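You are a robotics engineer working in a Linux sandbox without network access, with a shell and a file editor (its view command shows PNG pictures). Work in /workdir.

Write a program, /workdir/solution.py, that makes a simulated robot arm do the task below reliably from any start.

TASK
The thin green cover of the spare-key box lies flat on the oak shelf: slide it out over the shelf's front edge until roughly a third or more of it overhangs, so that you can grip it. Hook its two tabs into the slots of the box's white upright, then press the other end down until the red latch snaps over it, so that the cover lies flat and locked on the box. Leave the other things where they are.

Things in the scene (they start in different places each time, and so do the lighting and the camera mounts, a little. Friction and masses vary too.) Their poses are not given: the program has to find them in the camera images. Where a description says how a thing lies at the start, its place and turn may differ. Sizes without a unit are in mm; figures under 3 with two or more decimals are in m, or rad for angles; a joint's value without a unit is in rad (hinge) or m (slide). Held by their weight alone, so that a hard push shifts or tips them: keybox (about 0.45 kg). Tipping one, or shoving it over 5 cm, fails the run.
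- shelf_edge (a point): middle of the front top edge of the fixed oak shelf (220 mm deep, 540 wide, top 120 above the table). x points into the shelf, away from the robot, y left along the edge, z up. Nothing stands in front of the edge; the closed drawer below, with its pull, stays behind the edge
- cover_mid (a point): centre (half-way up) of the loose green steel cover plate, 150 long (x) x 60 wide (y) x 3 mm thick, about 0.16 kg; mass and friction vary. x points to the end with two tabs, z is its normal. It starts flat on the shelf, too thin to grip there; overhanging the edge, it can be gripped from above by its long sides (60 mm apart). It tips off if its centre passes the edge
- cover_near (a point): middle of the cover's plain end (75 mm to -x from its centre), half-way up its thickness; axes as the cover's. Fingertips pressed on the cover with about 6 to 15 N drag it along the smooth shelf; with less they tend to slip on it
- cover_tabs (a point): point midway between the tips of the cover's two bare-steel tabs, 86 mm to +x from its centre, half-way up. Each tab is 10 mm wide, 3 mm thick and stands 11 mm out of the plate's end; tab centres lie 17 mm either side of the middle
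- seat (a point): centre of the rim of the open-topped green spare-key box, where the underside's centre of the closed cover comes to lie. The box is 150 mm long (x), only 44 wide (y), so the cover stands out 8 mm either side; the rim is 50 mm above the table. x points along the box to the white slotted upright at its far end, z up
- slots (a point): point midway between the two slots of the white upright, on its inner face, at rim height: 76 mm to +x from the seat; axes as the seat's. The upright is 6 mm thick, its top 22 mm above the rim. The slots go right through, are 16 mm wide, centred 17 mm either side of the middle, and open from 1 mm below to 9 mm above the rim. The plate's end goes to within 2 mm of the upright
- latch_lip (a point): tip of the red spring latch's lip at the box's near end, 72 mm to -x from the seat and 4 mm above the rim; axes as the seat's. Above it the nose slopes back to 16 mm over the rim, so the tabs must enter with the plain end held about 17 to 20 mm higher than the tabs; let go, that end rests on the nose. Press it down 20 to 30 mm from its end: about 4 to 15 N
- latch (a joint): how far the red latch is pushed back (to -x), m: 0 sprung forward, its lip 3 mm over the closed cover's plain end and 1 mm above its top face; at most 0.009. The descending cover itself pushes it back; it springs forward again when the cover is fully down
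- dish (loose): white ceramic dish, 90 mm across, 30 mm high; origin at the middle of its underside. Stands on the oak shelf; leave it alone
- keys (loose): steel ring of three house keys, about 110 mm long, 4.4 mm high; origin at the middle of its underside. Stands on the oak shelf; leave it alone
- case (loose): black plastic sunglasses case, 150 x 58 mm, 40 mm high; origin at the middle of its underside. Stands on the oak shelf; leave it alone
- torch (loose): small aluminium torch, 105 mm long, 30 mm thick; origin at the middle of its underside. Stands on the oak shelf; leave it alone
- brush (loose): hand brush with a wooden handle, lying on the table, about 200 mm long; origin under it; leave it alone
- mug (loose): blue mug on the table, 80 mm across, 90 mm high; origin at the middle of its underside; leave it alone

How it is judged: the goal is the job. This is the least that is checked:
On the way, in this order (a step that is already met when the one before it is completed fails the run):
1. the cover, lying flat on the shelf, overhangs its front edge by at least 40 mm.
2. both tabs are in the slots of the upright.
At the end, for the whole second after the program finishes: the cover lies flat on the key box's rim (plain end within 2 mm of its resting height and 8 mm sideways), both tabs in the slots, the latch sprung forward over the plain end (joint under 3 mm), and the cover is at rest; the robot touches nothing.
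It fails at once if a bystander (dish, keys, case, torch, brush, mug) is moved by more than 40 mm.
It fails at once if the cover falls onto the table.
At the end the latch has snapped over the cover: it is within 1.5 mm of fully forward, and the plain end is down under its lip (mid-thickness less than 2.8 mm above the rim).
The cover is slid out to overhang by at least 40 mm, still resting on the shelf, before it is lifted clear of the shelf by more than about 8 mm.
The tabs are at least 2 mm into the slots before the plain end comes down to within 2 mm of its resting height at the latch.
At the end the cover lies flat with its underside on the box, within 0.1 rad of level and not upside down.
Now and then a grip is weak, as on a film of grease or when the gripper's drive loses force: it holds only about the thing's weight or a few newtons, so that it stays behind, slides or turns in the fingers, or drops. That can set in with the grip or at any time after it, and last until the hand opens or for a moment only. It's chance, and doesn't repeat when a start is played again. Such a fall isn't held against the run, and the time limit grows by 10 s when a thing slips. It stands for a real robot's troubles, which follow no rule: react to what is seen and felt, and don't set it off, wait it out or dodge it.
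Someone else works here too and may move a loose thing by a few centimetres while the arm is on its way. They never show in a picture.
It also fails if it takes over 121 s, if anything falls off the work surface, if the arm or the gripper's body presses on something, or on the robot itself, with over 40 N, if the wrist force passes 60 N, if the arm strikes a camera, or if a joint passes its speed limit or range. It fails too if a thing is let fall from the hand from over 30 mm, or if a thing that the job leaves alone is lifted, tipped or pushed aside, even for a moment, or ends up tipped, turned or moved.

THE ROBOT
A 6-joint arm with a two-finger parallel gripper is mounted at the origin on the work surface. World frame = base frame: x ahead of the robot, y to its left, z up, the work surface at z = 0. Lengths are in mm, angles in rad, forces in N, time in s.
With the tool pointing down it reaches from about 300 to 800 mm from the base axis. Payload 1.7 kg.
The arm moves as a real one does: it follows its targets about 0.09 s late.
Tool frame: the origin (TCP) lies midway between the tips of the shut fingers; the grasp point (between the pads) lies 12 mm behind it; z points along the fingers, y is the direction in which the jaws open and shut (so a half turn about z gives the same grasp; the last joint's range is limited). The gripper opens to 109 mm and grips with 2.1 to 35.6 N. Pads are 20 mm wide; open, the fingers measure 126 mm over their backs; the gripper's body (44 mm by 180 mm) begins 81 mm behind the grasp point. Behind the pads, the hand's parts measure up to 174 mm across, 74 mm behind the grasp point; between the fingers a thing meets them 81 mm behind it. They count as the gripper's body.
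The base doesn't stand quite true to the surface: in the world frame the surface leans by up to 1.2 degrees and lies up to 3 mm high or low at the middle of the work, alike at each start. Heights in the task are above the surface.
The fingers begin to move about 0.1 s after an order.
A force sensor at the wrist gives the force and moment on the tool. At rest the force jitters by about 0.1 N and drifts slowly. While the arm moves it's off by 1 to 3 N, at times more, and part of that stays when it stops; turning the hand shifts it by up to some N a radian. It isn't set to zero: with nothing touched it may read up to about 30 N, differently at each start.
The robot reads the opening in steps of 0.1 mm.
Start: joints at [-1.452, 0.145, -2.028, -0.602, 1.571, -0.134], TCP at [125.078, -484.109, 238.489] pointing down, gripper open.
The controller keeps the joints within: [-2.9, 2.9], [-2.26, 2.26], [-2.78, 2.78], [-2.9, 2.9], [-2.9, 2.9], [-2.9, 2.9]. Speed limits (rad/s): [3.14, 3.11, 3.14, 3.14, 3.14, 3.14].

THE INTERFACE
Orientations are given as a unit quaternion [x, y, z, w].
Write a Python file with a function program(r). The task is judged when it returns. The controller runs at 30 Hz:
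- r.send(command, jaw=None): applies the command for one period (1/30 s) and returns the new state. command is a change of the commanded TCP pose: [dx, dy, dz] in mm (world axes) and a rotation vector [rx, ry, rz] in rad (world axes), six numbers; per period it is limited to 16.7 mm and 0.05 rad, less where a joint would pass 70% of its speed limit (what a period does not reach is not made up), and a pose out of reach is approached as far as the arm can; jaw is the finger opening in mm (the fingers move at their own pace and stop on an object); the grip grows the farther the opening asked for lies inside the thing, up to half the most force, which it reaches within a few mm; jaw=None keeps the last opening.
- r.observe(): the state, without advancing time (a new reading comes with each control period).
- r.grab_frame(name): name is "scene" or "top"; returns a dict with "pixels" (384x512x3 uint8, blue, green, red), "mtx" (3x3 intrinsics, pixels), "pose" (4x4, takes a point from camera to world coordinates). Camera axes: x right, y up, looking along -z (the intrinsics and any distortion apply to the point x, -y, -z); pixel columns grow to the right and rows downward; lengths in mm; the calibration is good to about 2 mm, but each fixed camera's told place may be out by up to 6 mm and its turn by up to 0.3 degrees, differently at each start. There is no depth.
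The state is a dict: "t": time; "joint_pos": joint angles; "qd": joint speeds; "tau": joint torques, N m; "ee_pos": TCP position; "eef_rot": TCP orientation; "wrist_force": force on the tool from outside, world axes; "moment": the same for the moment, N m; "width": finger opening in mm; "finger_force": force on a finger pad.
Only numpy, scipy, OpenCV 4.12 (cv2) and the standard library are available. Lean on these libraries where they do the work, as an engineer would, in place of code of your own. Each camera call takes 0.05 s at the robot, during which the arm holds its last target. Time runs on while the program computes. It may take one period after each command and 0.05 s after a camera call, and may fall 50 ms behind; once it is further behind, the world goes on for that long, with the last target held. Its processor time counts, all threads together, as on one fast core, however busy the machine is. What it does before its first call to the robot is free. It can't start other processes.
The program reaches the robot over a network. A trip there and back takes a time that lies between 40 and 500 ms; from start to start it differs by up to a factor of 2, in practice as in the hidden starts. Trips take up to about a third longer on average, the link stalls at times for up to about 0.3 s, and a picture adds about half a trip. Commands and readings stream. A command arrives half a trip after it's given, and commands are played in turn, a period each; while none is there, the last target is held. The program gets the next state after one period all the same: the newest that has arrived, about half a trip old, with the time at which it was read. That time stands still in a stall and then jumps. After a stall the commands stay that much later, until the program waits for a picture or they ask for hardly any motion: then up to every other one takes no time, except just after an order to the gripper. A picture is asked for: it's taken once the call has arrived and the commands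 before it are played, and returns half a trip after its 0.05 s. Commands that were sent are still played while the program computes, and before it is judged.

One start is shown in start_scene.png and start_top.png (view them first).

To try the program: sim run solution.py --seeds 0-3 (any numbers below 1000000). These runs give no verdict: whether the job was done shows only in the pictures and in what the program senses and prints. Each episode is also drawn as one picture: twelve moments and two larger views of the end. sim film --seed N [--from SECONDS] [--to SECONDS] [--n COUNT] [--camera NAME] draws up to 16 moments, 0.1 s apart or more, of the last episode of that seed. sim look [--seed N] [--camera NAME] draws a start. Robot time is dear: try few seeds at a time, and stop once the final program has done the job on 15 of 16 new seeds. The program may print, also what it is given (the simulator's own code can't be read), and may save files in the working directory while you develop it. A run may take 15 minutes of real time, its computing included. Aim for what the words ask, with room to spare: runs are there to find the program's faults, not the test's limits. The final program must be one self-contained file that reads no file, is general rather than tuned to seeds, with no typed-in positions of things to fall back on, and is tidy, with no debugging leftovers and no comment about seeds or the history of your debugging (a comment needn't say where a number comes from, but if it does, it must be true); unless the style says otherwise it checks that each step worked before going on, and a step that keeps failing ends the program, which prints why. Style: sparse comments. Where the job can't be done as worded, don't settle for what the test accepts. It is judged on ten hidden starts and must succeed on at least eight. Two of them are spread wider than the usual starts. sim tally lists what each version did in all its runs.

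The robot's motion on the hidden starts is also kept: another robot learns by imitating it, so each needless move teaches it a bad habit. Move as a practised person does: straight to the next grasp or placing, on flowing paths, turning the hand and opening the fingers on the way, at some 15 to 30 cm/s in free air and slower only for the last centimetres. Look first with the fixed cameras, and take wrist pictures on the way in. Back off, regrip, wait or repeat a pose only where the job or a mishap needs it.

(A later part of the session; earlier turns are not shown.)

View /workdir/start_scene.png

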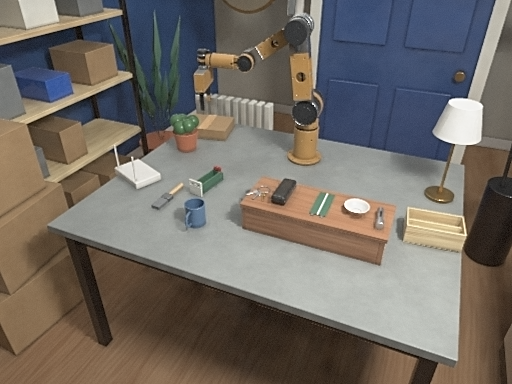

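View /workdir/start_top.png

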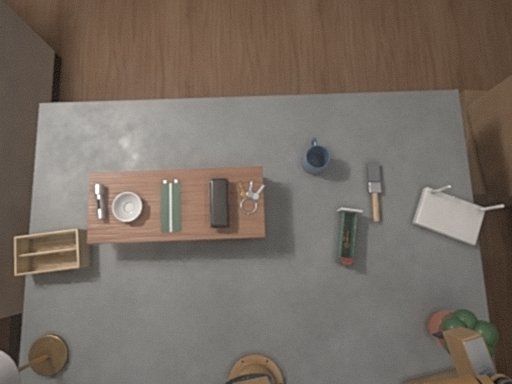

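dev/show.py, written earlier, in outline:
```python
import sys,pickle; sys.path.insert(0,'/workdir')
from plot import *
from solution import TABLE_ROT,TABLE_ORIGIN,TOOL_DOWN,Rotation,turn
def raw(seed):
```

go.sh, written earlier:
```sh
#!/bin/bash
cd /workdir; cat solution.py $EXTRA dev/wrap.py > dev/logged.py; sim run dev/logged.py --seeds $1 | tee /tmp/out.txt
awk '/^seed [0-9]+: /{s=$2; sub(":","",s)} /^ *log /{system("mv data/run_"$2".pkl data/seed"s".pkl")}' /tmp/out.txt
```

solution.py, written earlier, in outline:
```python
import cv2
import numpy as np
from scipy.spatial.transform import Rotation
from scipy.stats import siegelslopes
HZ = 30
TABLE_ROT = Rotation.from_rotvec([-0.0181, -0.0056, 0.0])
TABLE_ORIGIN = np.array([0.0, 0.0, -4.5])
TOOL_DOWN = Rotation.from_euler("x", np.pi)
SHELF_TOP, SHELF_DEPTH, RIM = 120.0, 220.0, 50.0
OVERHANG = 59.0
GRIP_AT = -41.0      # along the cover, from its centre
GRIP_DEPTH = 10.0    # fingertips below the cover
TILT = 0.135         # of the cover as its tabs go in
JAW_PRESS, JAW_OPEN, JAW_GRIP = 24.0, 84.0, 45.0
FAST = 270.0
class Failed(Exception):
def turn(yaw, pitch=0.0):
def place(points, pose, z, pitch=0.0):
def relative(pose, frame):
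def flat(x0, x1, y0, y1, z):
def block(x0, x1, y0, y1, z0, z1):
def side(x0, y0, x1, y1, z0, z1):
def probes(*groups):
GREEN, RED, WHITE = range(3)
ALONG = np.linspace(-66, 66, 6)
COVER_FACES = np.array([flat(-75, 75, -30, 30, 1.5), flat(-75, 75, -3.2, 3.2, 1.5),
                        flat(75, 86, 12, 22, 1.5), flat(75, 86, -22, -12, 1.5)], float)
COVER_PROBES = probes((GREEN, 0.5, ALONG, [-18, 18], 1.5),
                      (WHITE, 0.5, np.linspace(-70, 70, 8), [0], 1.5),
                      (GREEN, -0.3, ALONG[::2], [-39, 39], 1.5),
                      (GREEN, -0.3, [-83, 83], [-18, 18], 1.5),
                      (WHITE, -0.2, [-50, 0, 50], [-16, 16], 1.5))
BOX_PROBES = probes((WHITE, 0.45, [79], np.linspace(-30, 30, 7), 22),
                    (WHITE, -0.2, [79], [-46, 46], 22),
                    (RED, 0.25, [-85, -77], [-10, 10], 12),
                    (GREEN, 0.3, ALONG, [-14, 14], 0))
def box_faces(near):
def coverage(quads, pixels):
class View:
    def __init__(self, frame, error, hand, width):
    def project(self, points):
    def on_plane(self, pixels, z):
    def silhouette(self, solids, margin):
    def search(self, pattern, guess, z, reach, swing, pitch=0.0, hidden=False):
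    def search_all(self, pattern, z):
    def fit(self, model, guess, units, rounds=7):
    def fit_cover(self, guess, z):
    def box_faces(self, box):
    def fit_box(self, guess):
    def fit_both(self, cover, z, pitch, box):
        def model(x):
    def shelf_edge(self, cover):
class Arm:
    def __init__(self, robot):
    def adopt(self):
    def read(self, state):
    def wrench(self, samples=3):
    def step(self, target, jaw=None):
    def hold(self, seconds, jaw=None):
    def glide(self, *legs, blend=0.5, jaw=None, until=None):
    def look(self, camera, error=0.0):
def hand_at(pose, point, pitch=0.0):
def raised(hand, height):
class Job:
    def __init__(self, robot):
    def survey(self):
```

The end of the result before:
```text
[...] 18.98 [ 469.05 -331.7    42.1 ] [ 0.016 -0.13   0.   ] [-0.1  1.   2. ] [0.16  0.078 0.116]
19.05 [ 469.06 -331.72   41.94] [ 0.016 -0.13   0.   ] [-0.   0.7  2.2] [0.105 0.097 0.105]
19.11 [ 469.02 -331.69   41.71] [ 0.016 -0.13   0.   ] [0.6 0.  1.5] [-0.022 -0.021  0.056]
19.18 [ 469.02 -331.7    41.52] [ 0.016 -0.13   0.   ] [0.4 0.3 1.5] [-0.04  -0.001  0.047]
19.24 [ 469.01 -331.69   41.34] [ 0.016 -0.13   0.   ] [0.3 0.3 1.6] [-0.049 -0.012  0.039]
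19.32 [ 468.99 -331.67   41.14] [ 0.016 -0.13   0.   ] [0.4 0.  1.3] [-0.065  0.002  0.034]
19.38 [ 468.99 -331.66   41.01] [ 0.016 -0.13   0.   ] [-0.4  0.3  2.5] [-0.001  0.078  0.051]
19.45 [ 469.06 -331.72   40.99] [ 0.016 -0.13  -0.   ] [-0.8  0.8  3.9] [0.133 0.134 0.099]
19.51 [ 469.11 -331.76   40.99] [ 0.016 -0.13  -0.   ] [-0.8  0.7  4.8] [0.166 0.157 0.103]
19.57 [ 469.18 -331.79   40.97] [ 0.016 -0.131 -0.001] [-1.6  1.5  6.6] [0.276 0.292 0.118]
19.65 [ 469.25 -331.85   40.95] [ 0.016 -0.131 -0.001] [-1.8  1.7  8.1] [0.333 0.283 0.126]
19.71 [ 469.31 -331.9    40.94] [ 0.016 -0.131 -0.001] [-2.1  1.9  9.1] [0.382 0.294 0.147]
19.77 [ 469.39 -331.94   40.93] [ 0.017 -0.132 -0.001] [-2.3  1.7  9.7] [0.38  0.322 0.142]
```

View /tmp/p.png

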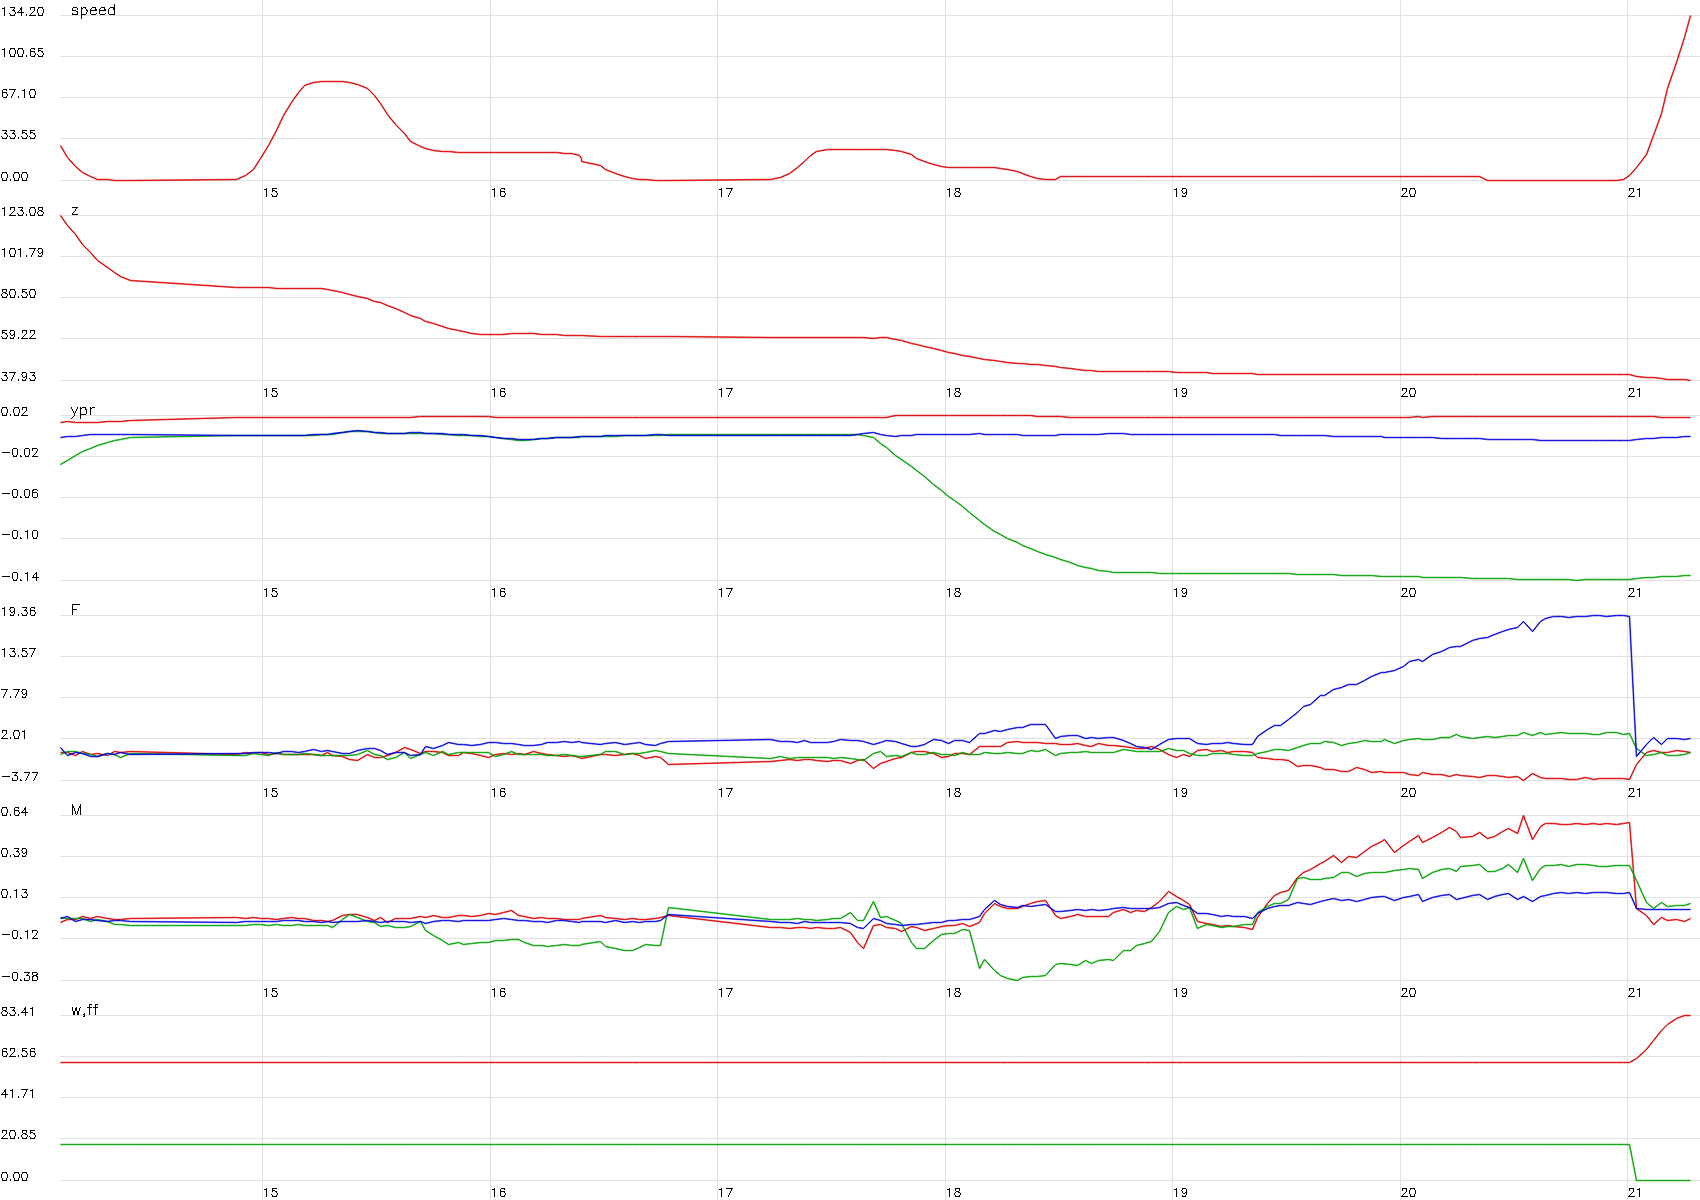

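```bash
cd /workdir; cat > dev/exp1.py <<'E'

def droop(self,tag):
    arm=self.arm; v=arm.look("scene",self.scene_error); h=arm.pose
    def model(x):
        return place(COVER_FACES+[-GRIP_AT,0,0],[h[0]+x[0],h[1]+x[1],h[3]],h[2]+GRIP_DEPTH,h[4]+TILT+x[2])
    x=v.fit(model,[0,0,0.03],[1,1,.01],15); print(tag,round(arm.time,1),x)
def run(self):
    np.set_printoptions(precision=3, suppress=True, linewidth=200)
    arm=self.arm
    self.survey(); self.slide_out(); self.grip()
    droop(self,'gripped'); g=arm.target.copy()
    arm.glide((raised(g,40),130),blend=.7)
    for i in range(3): droop(self,'up'); arm.hold(.6)
    fwd=np.r_[turn(g[3])[:,0]*75,0,0]
    arm.glide((raised(g,40)+fwd,100)); droop(self,'fwd')
    arm.glide((raised(g,40),100)); droop(self,'back')
    arm.glide((raised(g,1),60)); arm.hold(.4,JAW_OPEN)
    arm.glide((raised(g,30),100))
    c=self.cover=self.cover_on_shelf(self.cover)
    flat_=hand_at(c,[10,0,SHELF_TOP])
    arm.glide((raised(flat_,15),100),(raised(flat_,1),20)); arm.hold(.4); f=arm.wrench()[2]
    while arm.wrench()[2]-f<1 and arm.target[2]>SHELF_TOP-3: arm.step(raised(arm.target,-1.5/HZ))
    print('shelf',arm.pose)
    arm.hold(1,JAW_GRIP); print(arm.width,arm.squeeze,arm.wrench()[2]-f)
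    arm.glide((raised(flat_,15),40)); arm.hold(1); print(arm.width,arm.squeeze,arm.wrench(8)[2]-f); arm.look('scene')
    arm.glide((raised(flat_,15)+fwd/2,200),(raised(flat_,15),200)); arm.hold(1); print(arm.width,arm.squeeze,arm.wrench(8)[2]-f); arm.look('scene')
Job.run=run
E
EXTRA=dev/exp1.py dev/go.sh 1; cd dev; python3 show.py 1 8 99
```

View /tmp/a.png

View /tmp/p.png

```text
seed 1: ran (32.7 s, 0.06 s of it while the program computed)
  peaks (forces smoothed over 0.04 s; joint_speed as a share of its limit): {'wrist_N': 16.1, 'joint_speed': 0.27}
  printed:
    log 69572630
    survey [527.984 150.969   0.102] [ 565.969 -208.142   -0.127] [426.858 143.196   0.09 ] [11.331 -9.296  0.   ] [101.415  -1.38    0.012]
    shelf look 5.1 0.86 [ 1.419  0.198 -0.003]
    touch 7.0 [ 0.575  0.252 -0.27   0.    -0.002] [ 0.     0.    -2.059  0.     0.   ]
    shelf look 9.0 0.88 [ 7.099 -1.06   0.104]
    grip 11.2 60.227999999999994 17.39139456767589 [-0.224 -0.109 -0.437  0.     0.001]
    gripped 11.7 [30.647  9.454 -0.197]
    up 13.2 [-7.938  6.351  0.131]
    up 14.3 [-11.144  -9.498  -0.027]
    up 15.4 [-9.859 -9.223 -0.008]
    fwd 17.8 [-3.525  6.981  0.206]
    back 19.5 [-7.284 -8.186  0.011]
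    shelf look 22.3 0.93 [2.447 7.772 0.009]
    shelf [460.78  153.347 120.034   0.203  -0.001]
    59.094 19.119369596438673 5.5293532792802385
    59.094 17.79861207702197 -1.731336661396373
    59.094 17.798284291347954 -1.746376852588698
seed 1 drawn, picture: /workdir/pics/film_18_1.png
1 run
```

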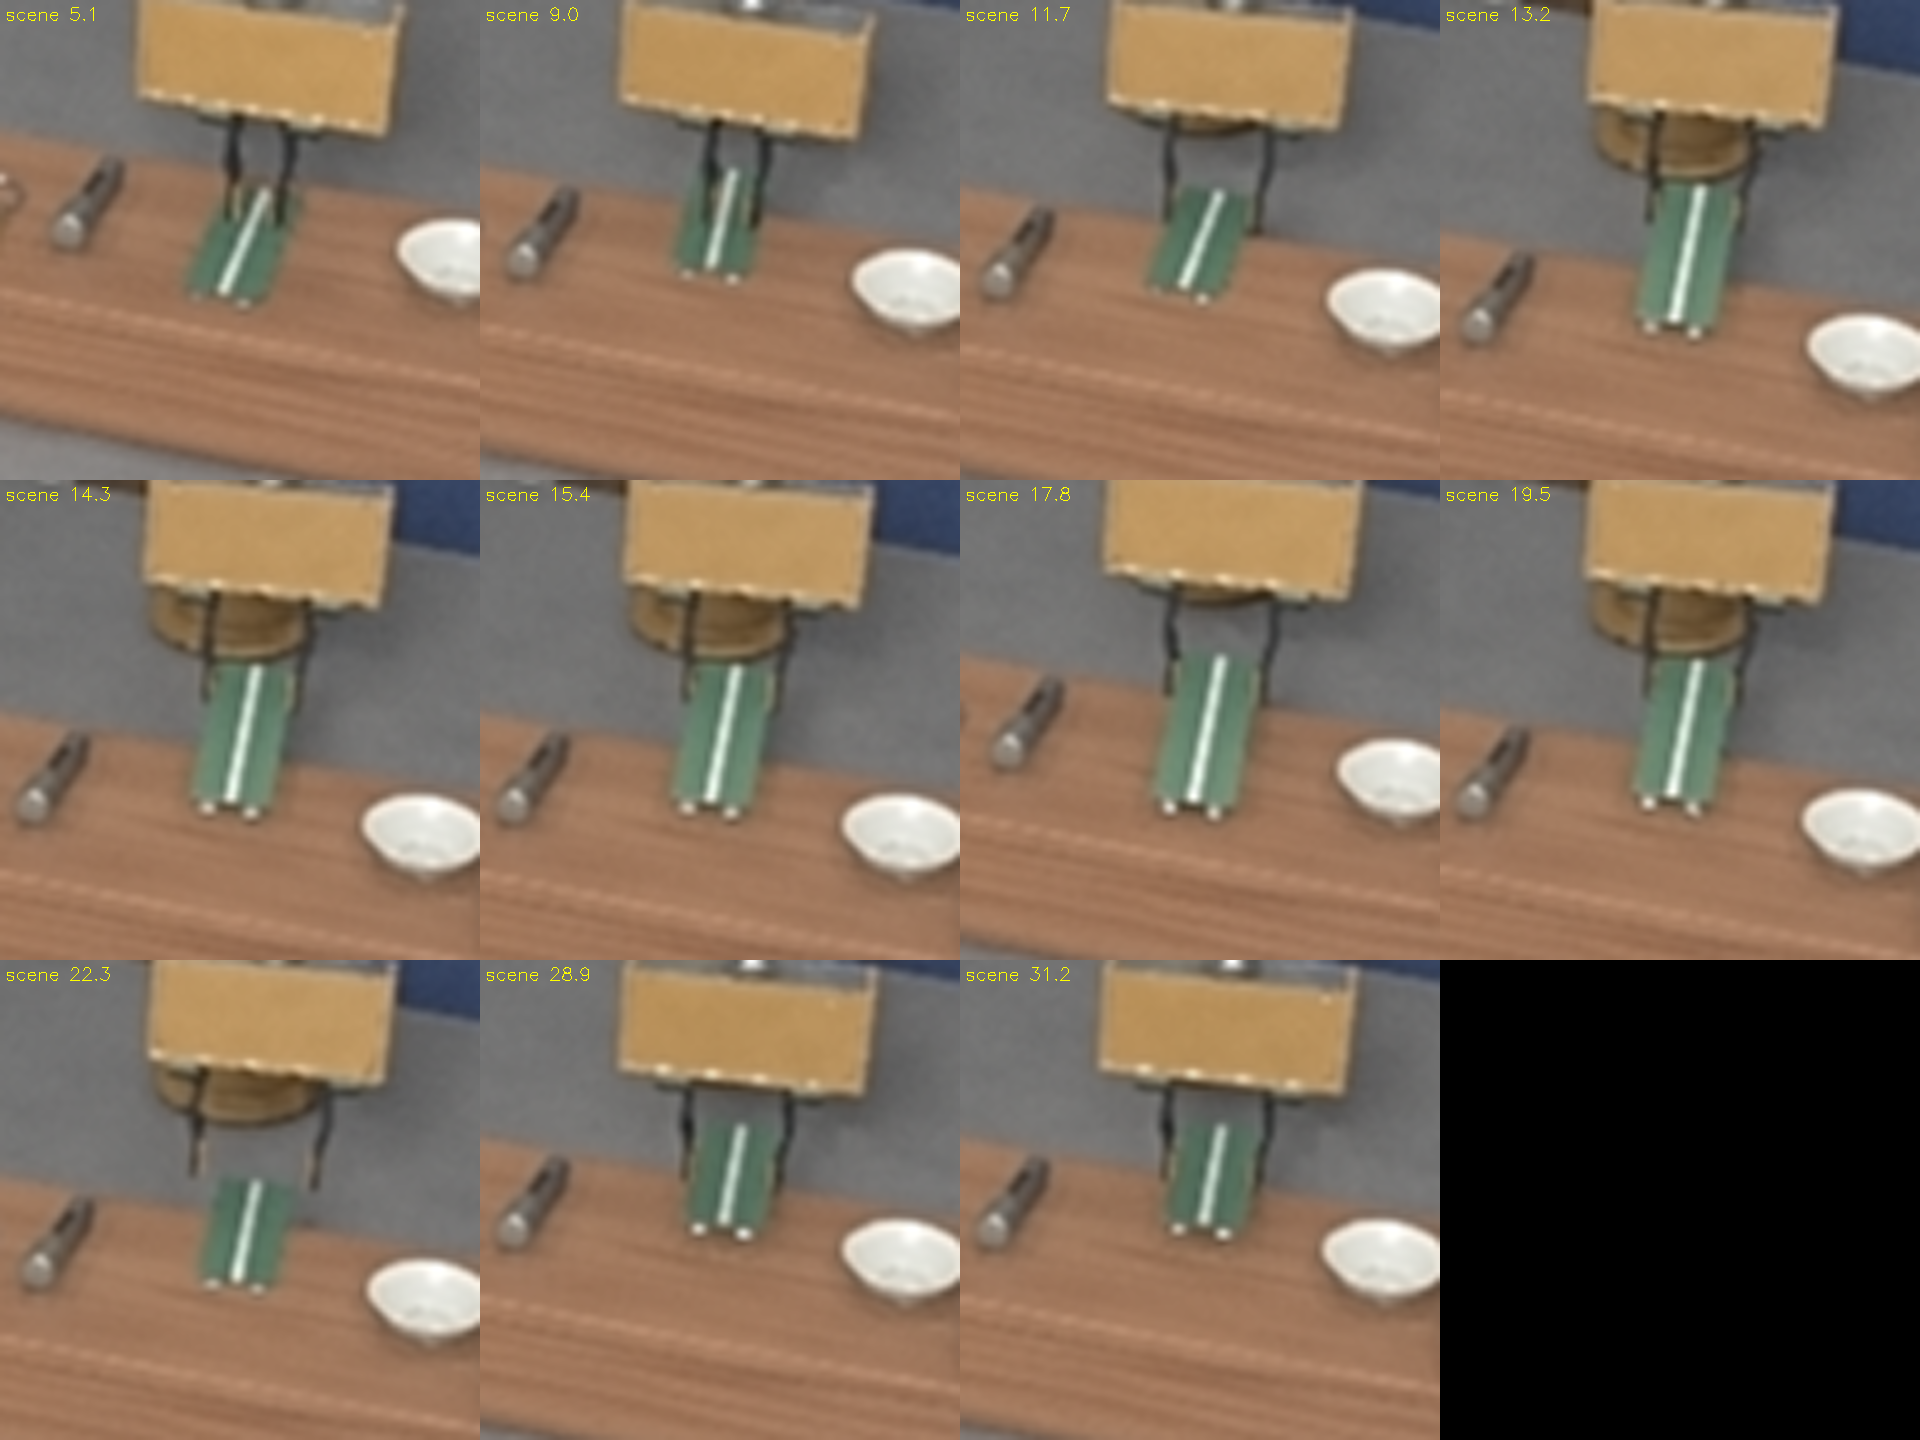

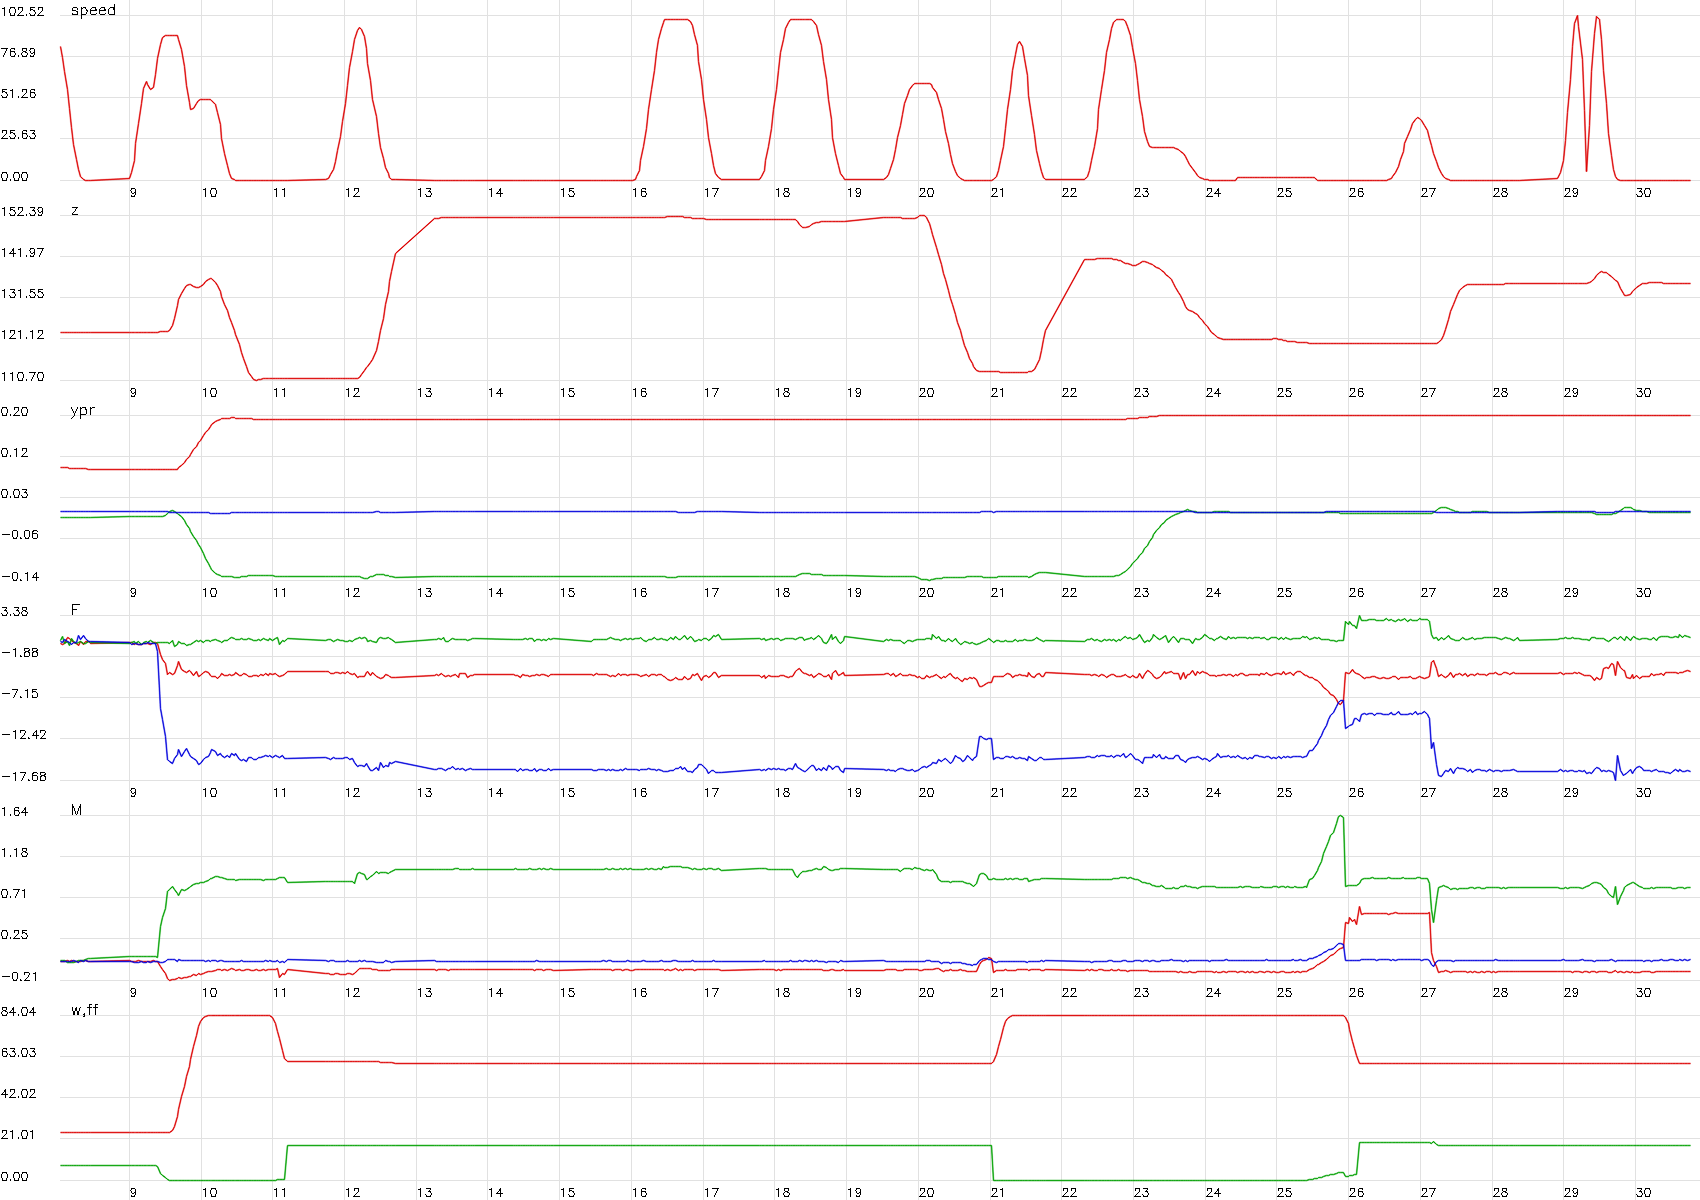

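```bash
cd /workdir/dev; cat > hand.py <<'E'
import sys; sys.path.insert(0,'..')
from solution import *
from show import raw,load
import pickle
np.set_printoptions(precision=2,suppress=True,linewidth=200)
def view(f,s,err=0.):
    class R:
        observe=lambda _:s
        grab_frame=lambda _,n:f
    a=Arm(R()); return a,a.look('x',err)
def hand_faces(w,top=170.,hx=22.,hy=90.,bot=93.):
    y=w/2
    return np.array([side(10,y,10,y+5,0,bot),side(10,-y,10,-y-5,0,bot),side(-10,y+5,10,y+5,0,bot),side(-10,-y,10,-y,0,bot),side(hx,-hy,hx,hy,bot,top),side(-hx,hy,hx,hy,bot,top),flat(-hx,hx,-hy,hy,top)])
if __name__=='__main__':
  for sd in (0,1):
    d=load(sd); m=(d['t']>5.5)&(d['t']<9.2)
    F=d['F'][m]-d['F'][m][:5].mean(0);M=d['M'][m]-d['M'][m][:5].mean(0)
    print(np.c_[d['t'][m],F,1000*(M[:,0]-F[:,1]*.175)/np.maximum(F[:,2],1),M[:,2]*1000,d['e'][m][:,2]*1000][20::7])
  ims=[]
  pics=[(f,s) for sd in (0,1) for n,f,s in raw(sd)['f'][2:] if n=='scene']
  for f,s in pics:
    a,v=view(f,s); v.hidden[:]=False; h=a.pose
    model=lambda x: place(hand_faces(a.width,*x[2:]),[h[0]+x[0],h[1]+x[1],h[3]],h[2],h[4])
    x=v.fit(model,[0,0,170,22,90],[2,2,1,.5,.5],25); print(x)
    im=cv2.resize(f['pixels'],None,fx=7,fy=7,interpolation=2); q=v.project(model(x))*7+3
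    for p in q: cv2.polylines(im,[p.astype('i4')],True,(0,255,255))
    u,w=q.reshape(-1,2).mean(0).astype(int); ims.append(im[w-250:w+230,u-240:u+240])
  ims=[ims[i] for i in [0,1,2,3,4,5,6,12]]
  cv2.imwrite('/tmp/a.png',np.vstack([np.hstack(ims[:4]),np.hstack(ims[4:8])]))
E
python3 hand.py
```

View /tmp/a.png

```text
[[  6.2    0.23   0.01   0.19   3.73  -0.82   0.32]
 [  6.44  -0.31  -0.06   1.27   1.55   2.53   0.18]
 [  6.67  -1.82  -0.93   6.    15.55  27.96   0.96]
 [  6.9   -2.87  -1.21   8.29  17.57  37.51   1.64]
 [  7.14   2.84   1.21   9.    13.68 -54.97   2.32]
 [  7.38   5.76   0.67  14.52   6.58  -8.6    3.05]
 [  7.61   5.49   0.08  13.68  12.08 -20.44   2.58]
 [  7.84   6.41  -0.2   14.5   12.85 -20.28   2.35]
 [  8.06   6.56  -0.45  13.85  14.78 -40.45   2.11]
 [  8.74   6.44  -1.1   14.15  21.49 -47.09   2.  ]
 [  8.97   5.95  -1.17  10.91  30.17 -45.8    2.01]]
[[  6.2    0.1    0.2   -0.22 -32.95   7.14   0.05]
 [  6.43   0.31   0.42  -0.18 -76.98  -3.68   0.04]
 [  6.67  -0.46  -0.12   1.92   9.06  10.91   0.03]
 [  6.9   -1.01  -0.07   2.84  13.04  18.51   0.11]
 [  7.13  -2.52  -0.22   9.13  15.13  29.64   0.42]
 [  7.36  -2.21  -0.39   8.82  20.36  22.19   0.45]
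 [  7.59   5.04   0.32  14.83  15.38 -32.59   0.9 ]
 [  7.83   4.19   0.34  14.68   9.35 -14.79   0.87]
 [  8.07   4.12   0.91  14.47   2.56 -13.8    0.92]
 [  8.29   4.08   0.17  15.35  11.03 -24.93   1.  ]
 [  9.03   4.42   0.11  14.23  12.94 -16.72   1.04]]
[-19.99  -2.01 156.14  14.96  88.42]
[-16.02  -3.11 165.51   6.49  89.79]
[-18.26  -3.06 168.88  13.47  86.7 ]
[  0.1   -0.23 178.4   16.32  88.97]
[  3.17  -1.13 179.02  14.6   89.95]
[ 11.65  -1.4  174.39   3.12  90.11]
[  6.96  -3.25 172.86   6.33  90.31]
[  7.16  -3.08 172.99   6.31  90.5 ]
[  7.35  -2.99 173.04   6.14  90.51]
[ 11.99  -1.23 175.01   2.25  89.92]
[  7.51  -1.95 173.14   6.14  90.34]
[  7.17  -2.11 173.     6.07  90.15]
[ -0.78   0.2  178.32  17.55  87.17]
[ -0.6    0.16 178.29  17.49  87.22]
```

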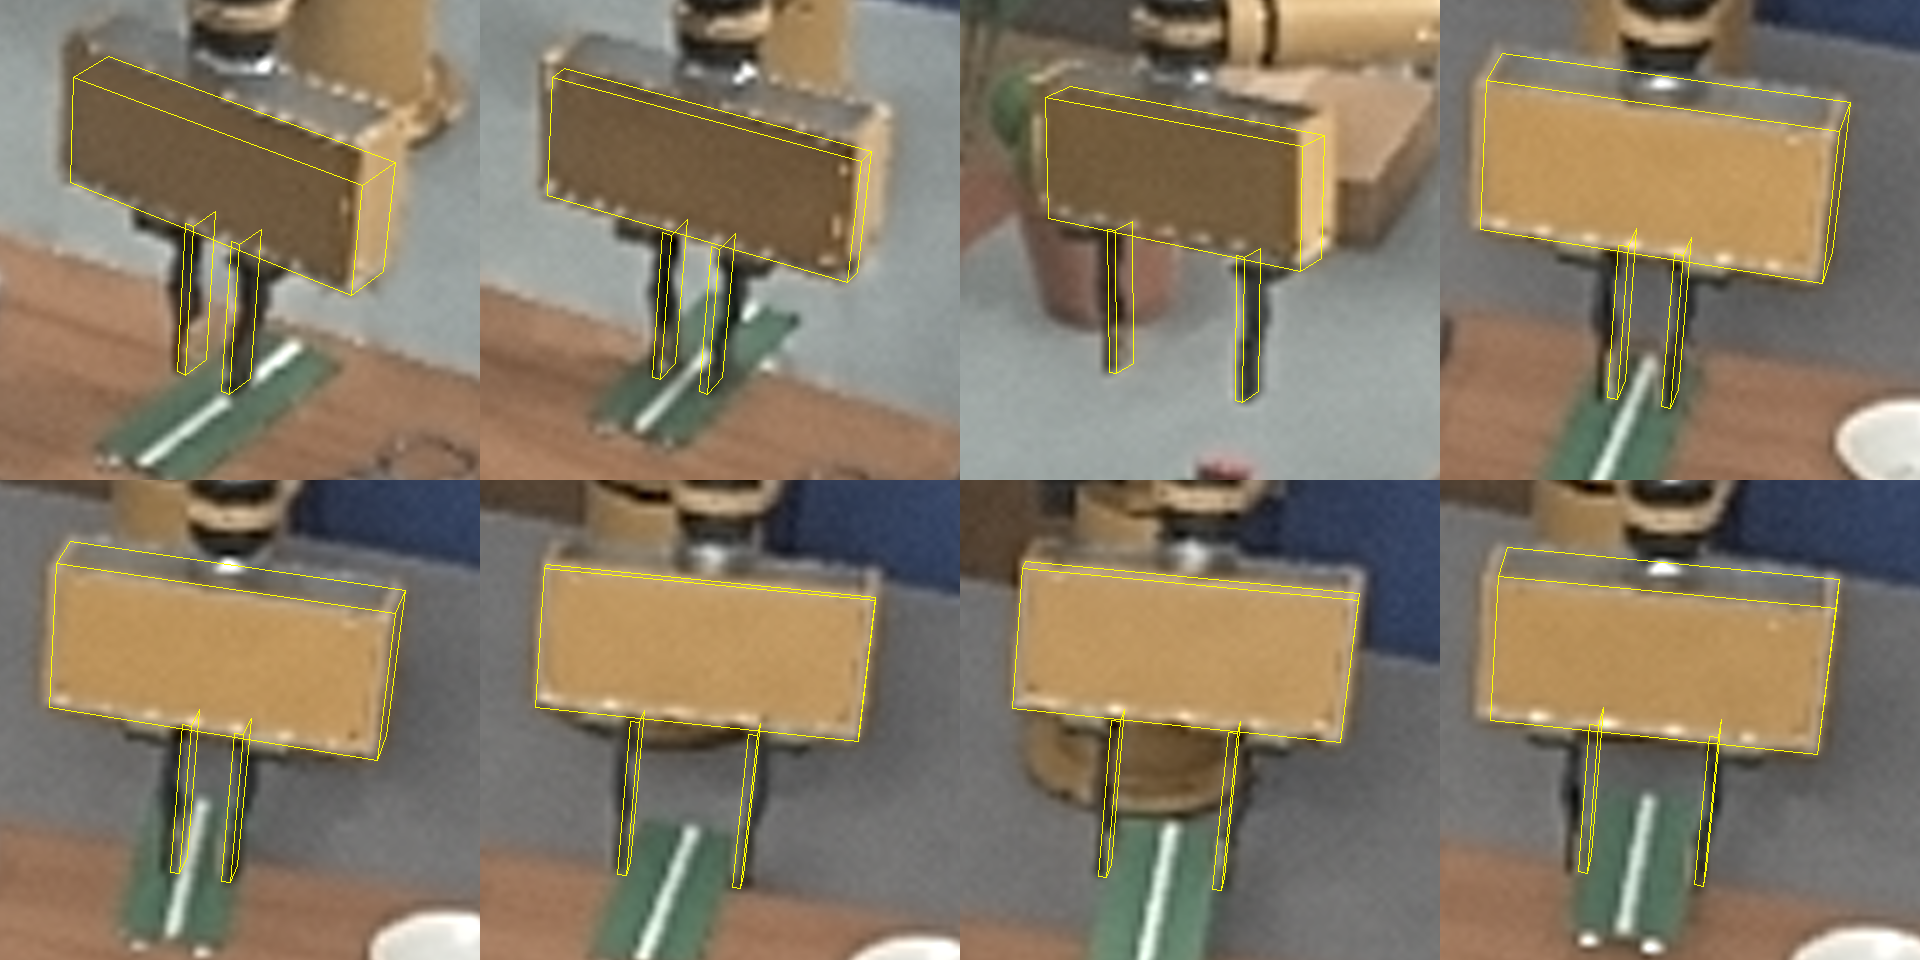

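```bash
cd /workdir/dev; cat > hand2.py <<'E'
from hand import *
def faces(w,top=176.,bot=93.,hx=22,hy=90):
    y=w/2;out=[]
    for s in(-1,1):
        out+=[[[0,s*y,0],[0,s*(y+7),0],[0,s*(y+14),50],[0,s*(y+3),50]],[[0,s*(y+3),50],[0,s*(y+14),50],[0,s*(y+11),bot],[0,s*y,bot]]]
    return np.array([side(hx,-hy,hx,hy,bot,top),side(-hx,hy,hx,hy,bot,top),flat(-hx,hx,-hy,hy,top)],float)
L,P=pickle.load(open('../data/probe.pkl','rb'))
pics=[(p[2],p[3]) for p in P[3::2]]+[(f,s) for sd in (0,1) for n,f,s in raw(sd)['f'][2:] if n=='scene']
ims=[]
for f,s in pics:
    a,v=view(f,s); v.hidden[:]=False; h=a.pose; o=[]
    for top in (172,176,180,None):
        model=lambda x: place(faces(a.width,top or x[2]),[h[0]+x[0],h[1]+x[1],h[3]],h[2],h[4])
        x=np.array([0,0,176.])
        for k in range(2): x=v.fit(model,x,[2,2,1],7)
        o+=list(x[:2])
    print(np.array(o),x[2].round(1))
    im=cv2.resize(f['pixels'],None,fx=7,fy=7,interpolation=2); q=v.project(model(x))*7+3
    for p in q: cv2.polylines(im,[p.astype('i4')],True,(0,255,255))
    u,w=q.reshape(-1,2).mean(0).astype(int); ims.append(im[w-180:w+300,u-240:u+240])
ims=[ims[i] for i in [0,2,4,5,7,8,9,16]]
cv2.imwrite('/tmp/a.png',np.vstack([np.hstack(ims[:4]),np.hstack(ims[4:8])]))
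E
python3 hand2.py
```

View /tmp/a.png

```text
[-29.96  -7.9  -29.29  -7.83 -26.39  -6.92 -31.63  -8.86] 145.9
[-25.72  -6.93 -27.21  -7.54 -24.86  -6.92 -29.28  -9.2 ] 145.8
[-29.27  -5.94 -32.18  -7.65 -28.52  -6.66 -30.8   -7.62] 148.4
[-28.32  -6.93 -31.64  -7.83 -27.77  -6.66 -28.25  -7.2 ] 150.1
[-33.73  -6.53 -31.4   -5.34 -26.46  -4.33 -32.18  -6.04] 147.7
[-33.38  -5.2  -33.78  -4.42 -28.63  -3.01 -33.79  -5.4 ] 148.6
[-40.17 -15.46 -33.51 -12.   -26.41  -8.46 -29.5   -9.92] 177.1
[-14.15  -4.    -7.53  -2.64  -4.39  -2.09  -5.81  -2.32] 177.8
[-14.34  -4.62  -7.69  -3.29  -4.16  -2.62  -6.25  -3.  ] 177.7
[-5.72 -5.19 -5.4  -4.92 -2.76 -3.94 -2.97 -4.01] 179.8
[-8.14 -6.1  -6.64 -5.57 -2.71 -4.34 -3.84 -4.73] 178.9
[-7.74 -6.13 -6.36 -5.67 -2.4  -4.41 -3.66 -4.84] 178.8
[-8.23 -6.29 -6.37 -5.68 -2.4  -4.4  -3.67 -4.84] 178.8
[-6.96 -4.6  -6.81 -4.66 -3.42 -4.18 -4.66 -4.45] 178.9
[-6.45 -4.75 -6.58 -4.69 -2.61 -3.42 -3.7  -3.78] 178.9
[-4.27 -4.71 -6.41 -5.45 -3.81 -4.72 -3.63 -4.64] 180.2
[-10.5   -5.3   -6.97  -4.54  -4.53  -3.96  -4.75  -3.92] 179.5
[-10.8   -5.35  -6.57  -4.48  -4.36  -3.92  -4.62  -3.91] 179.4
```

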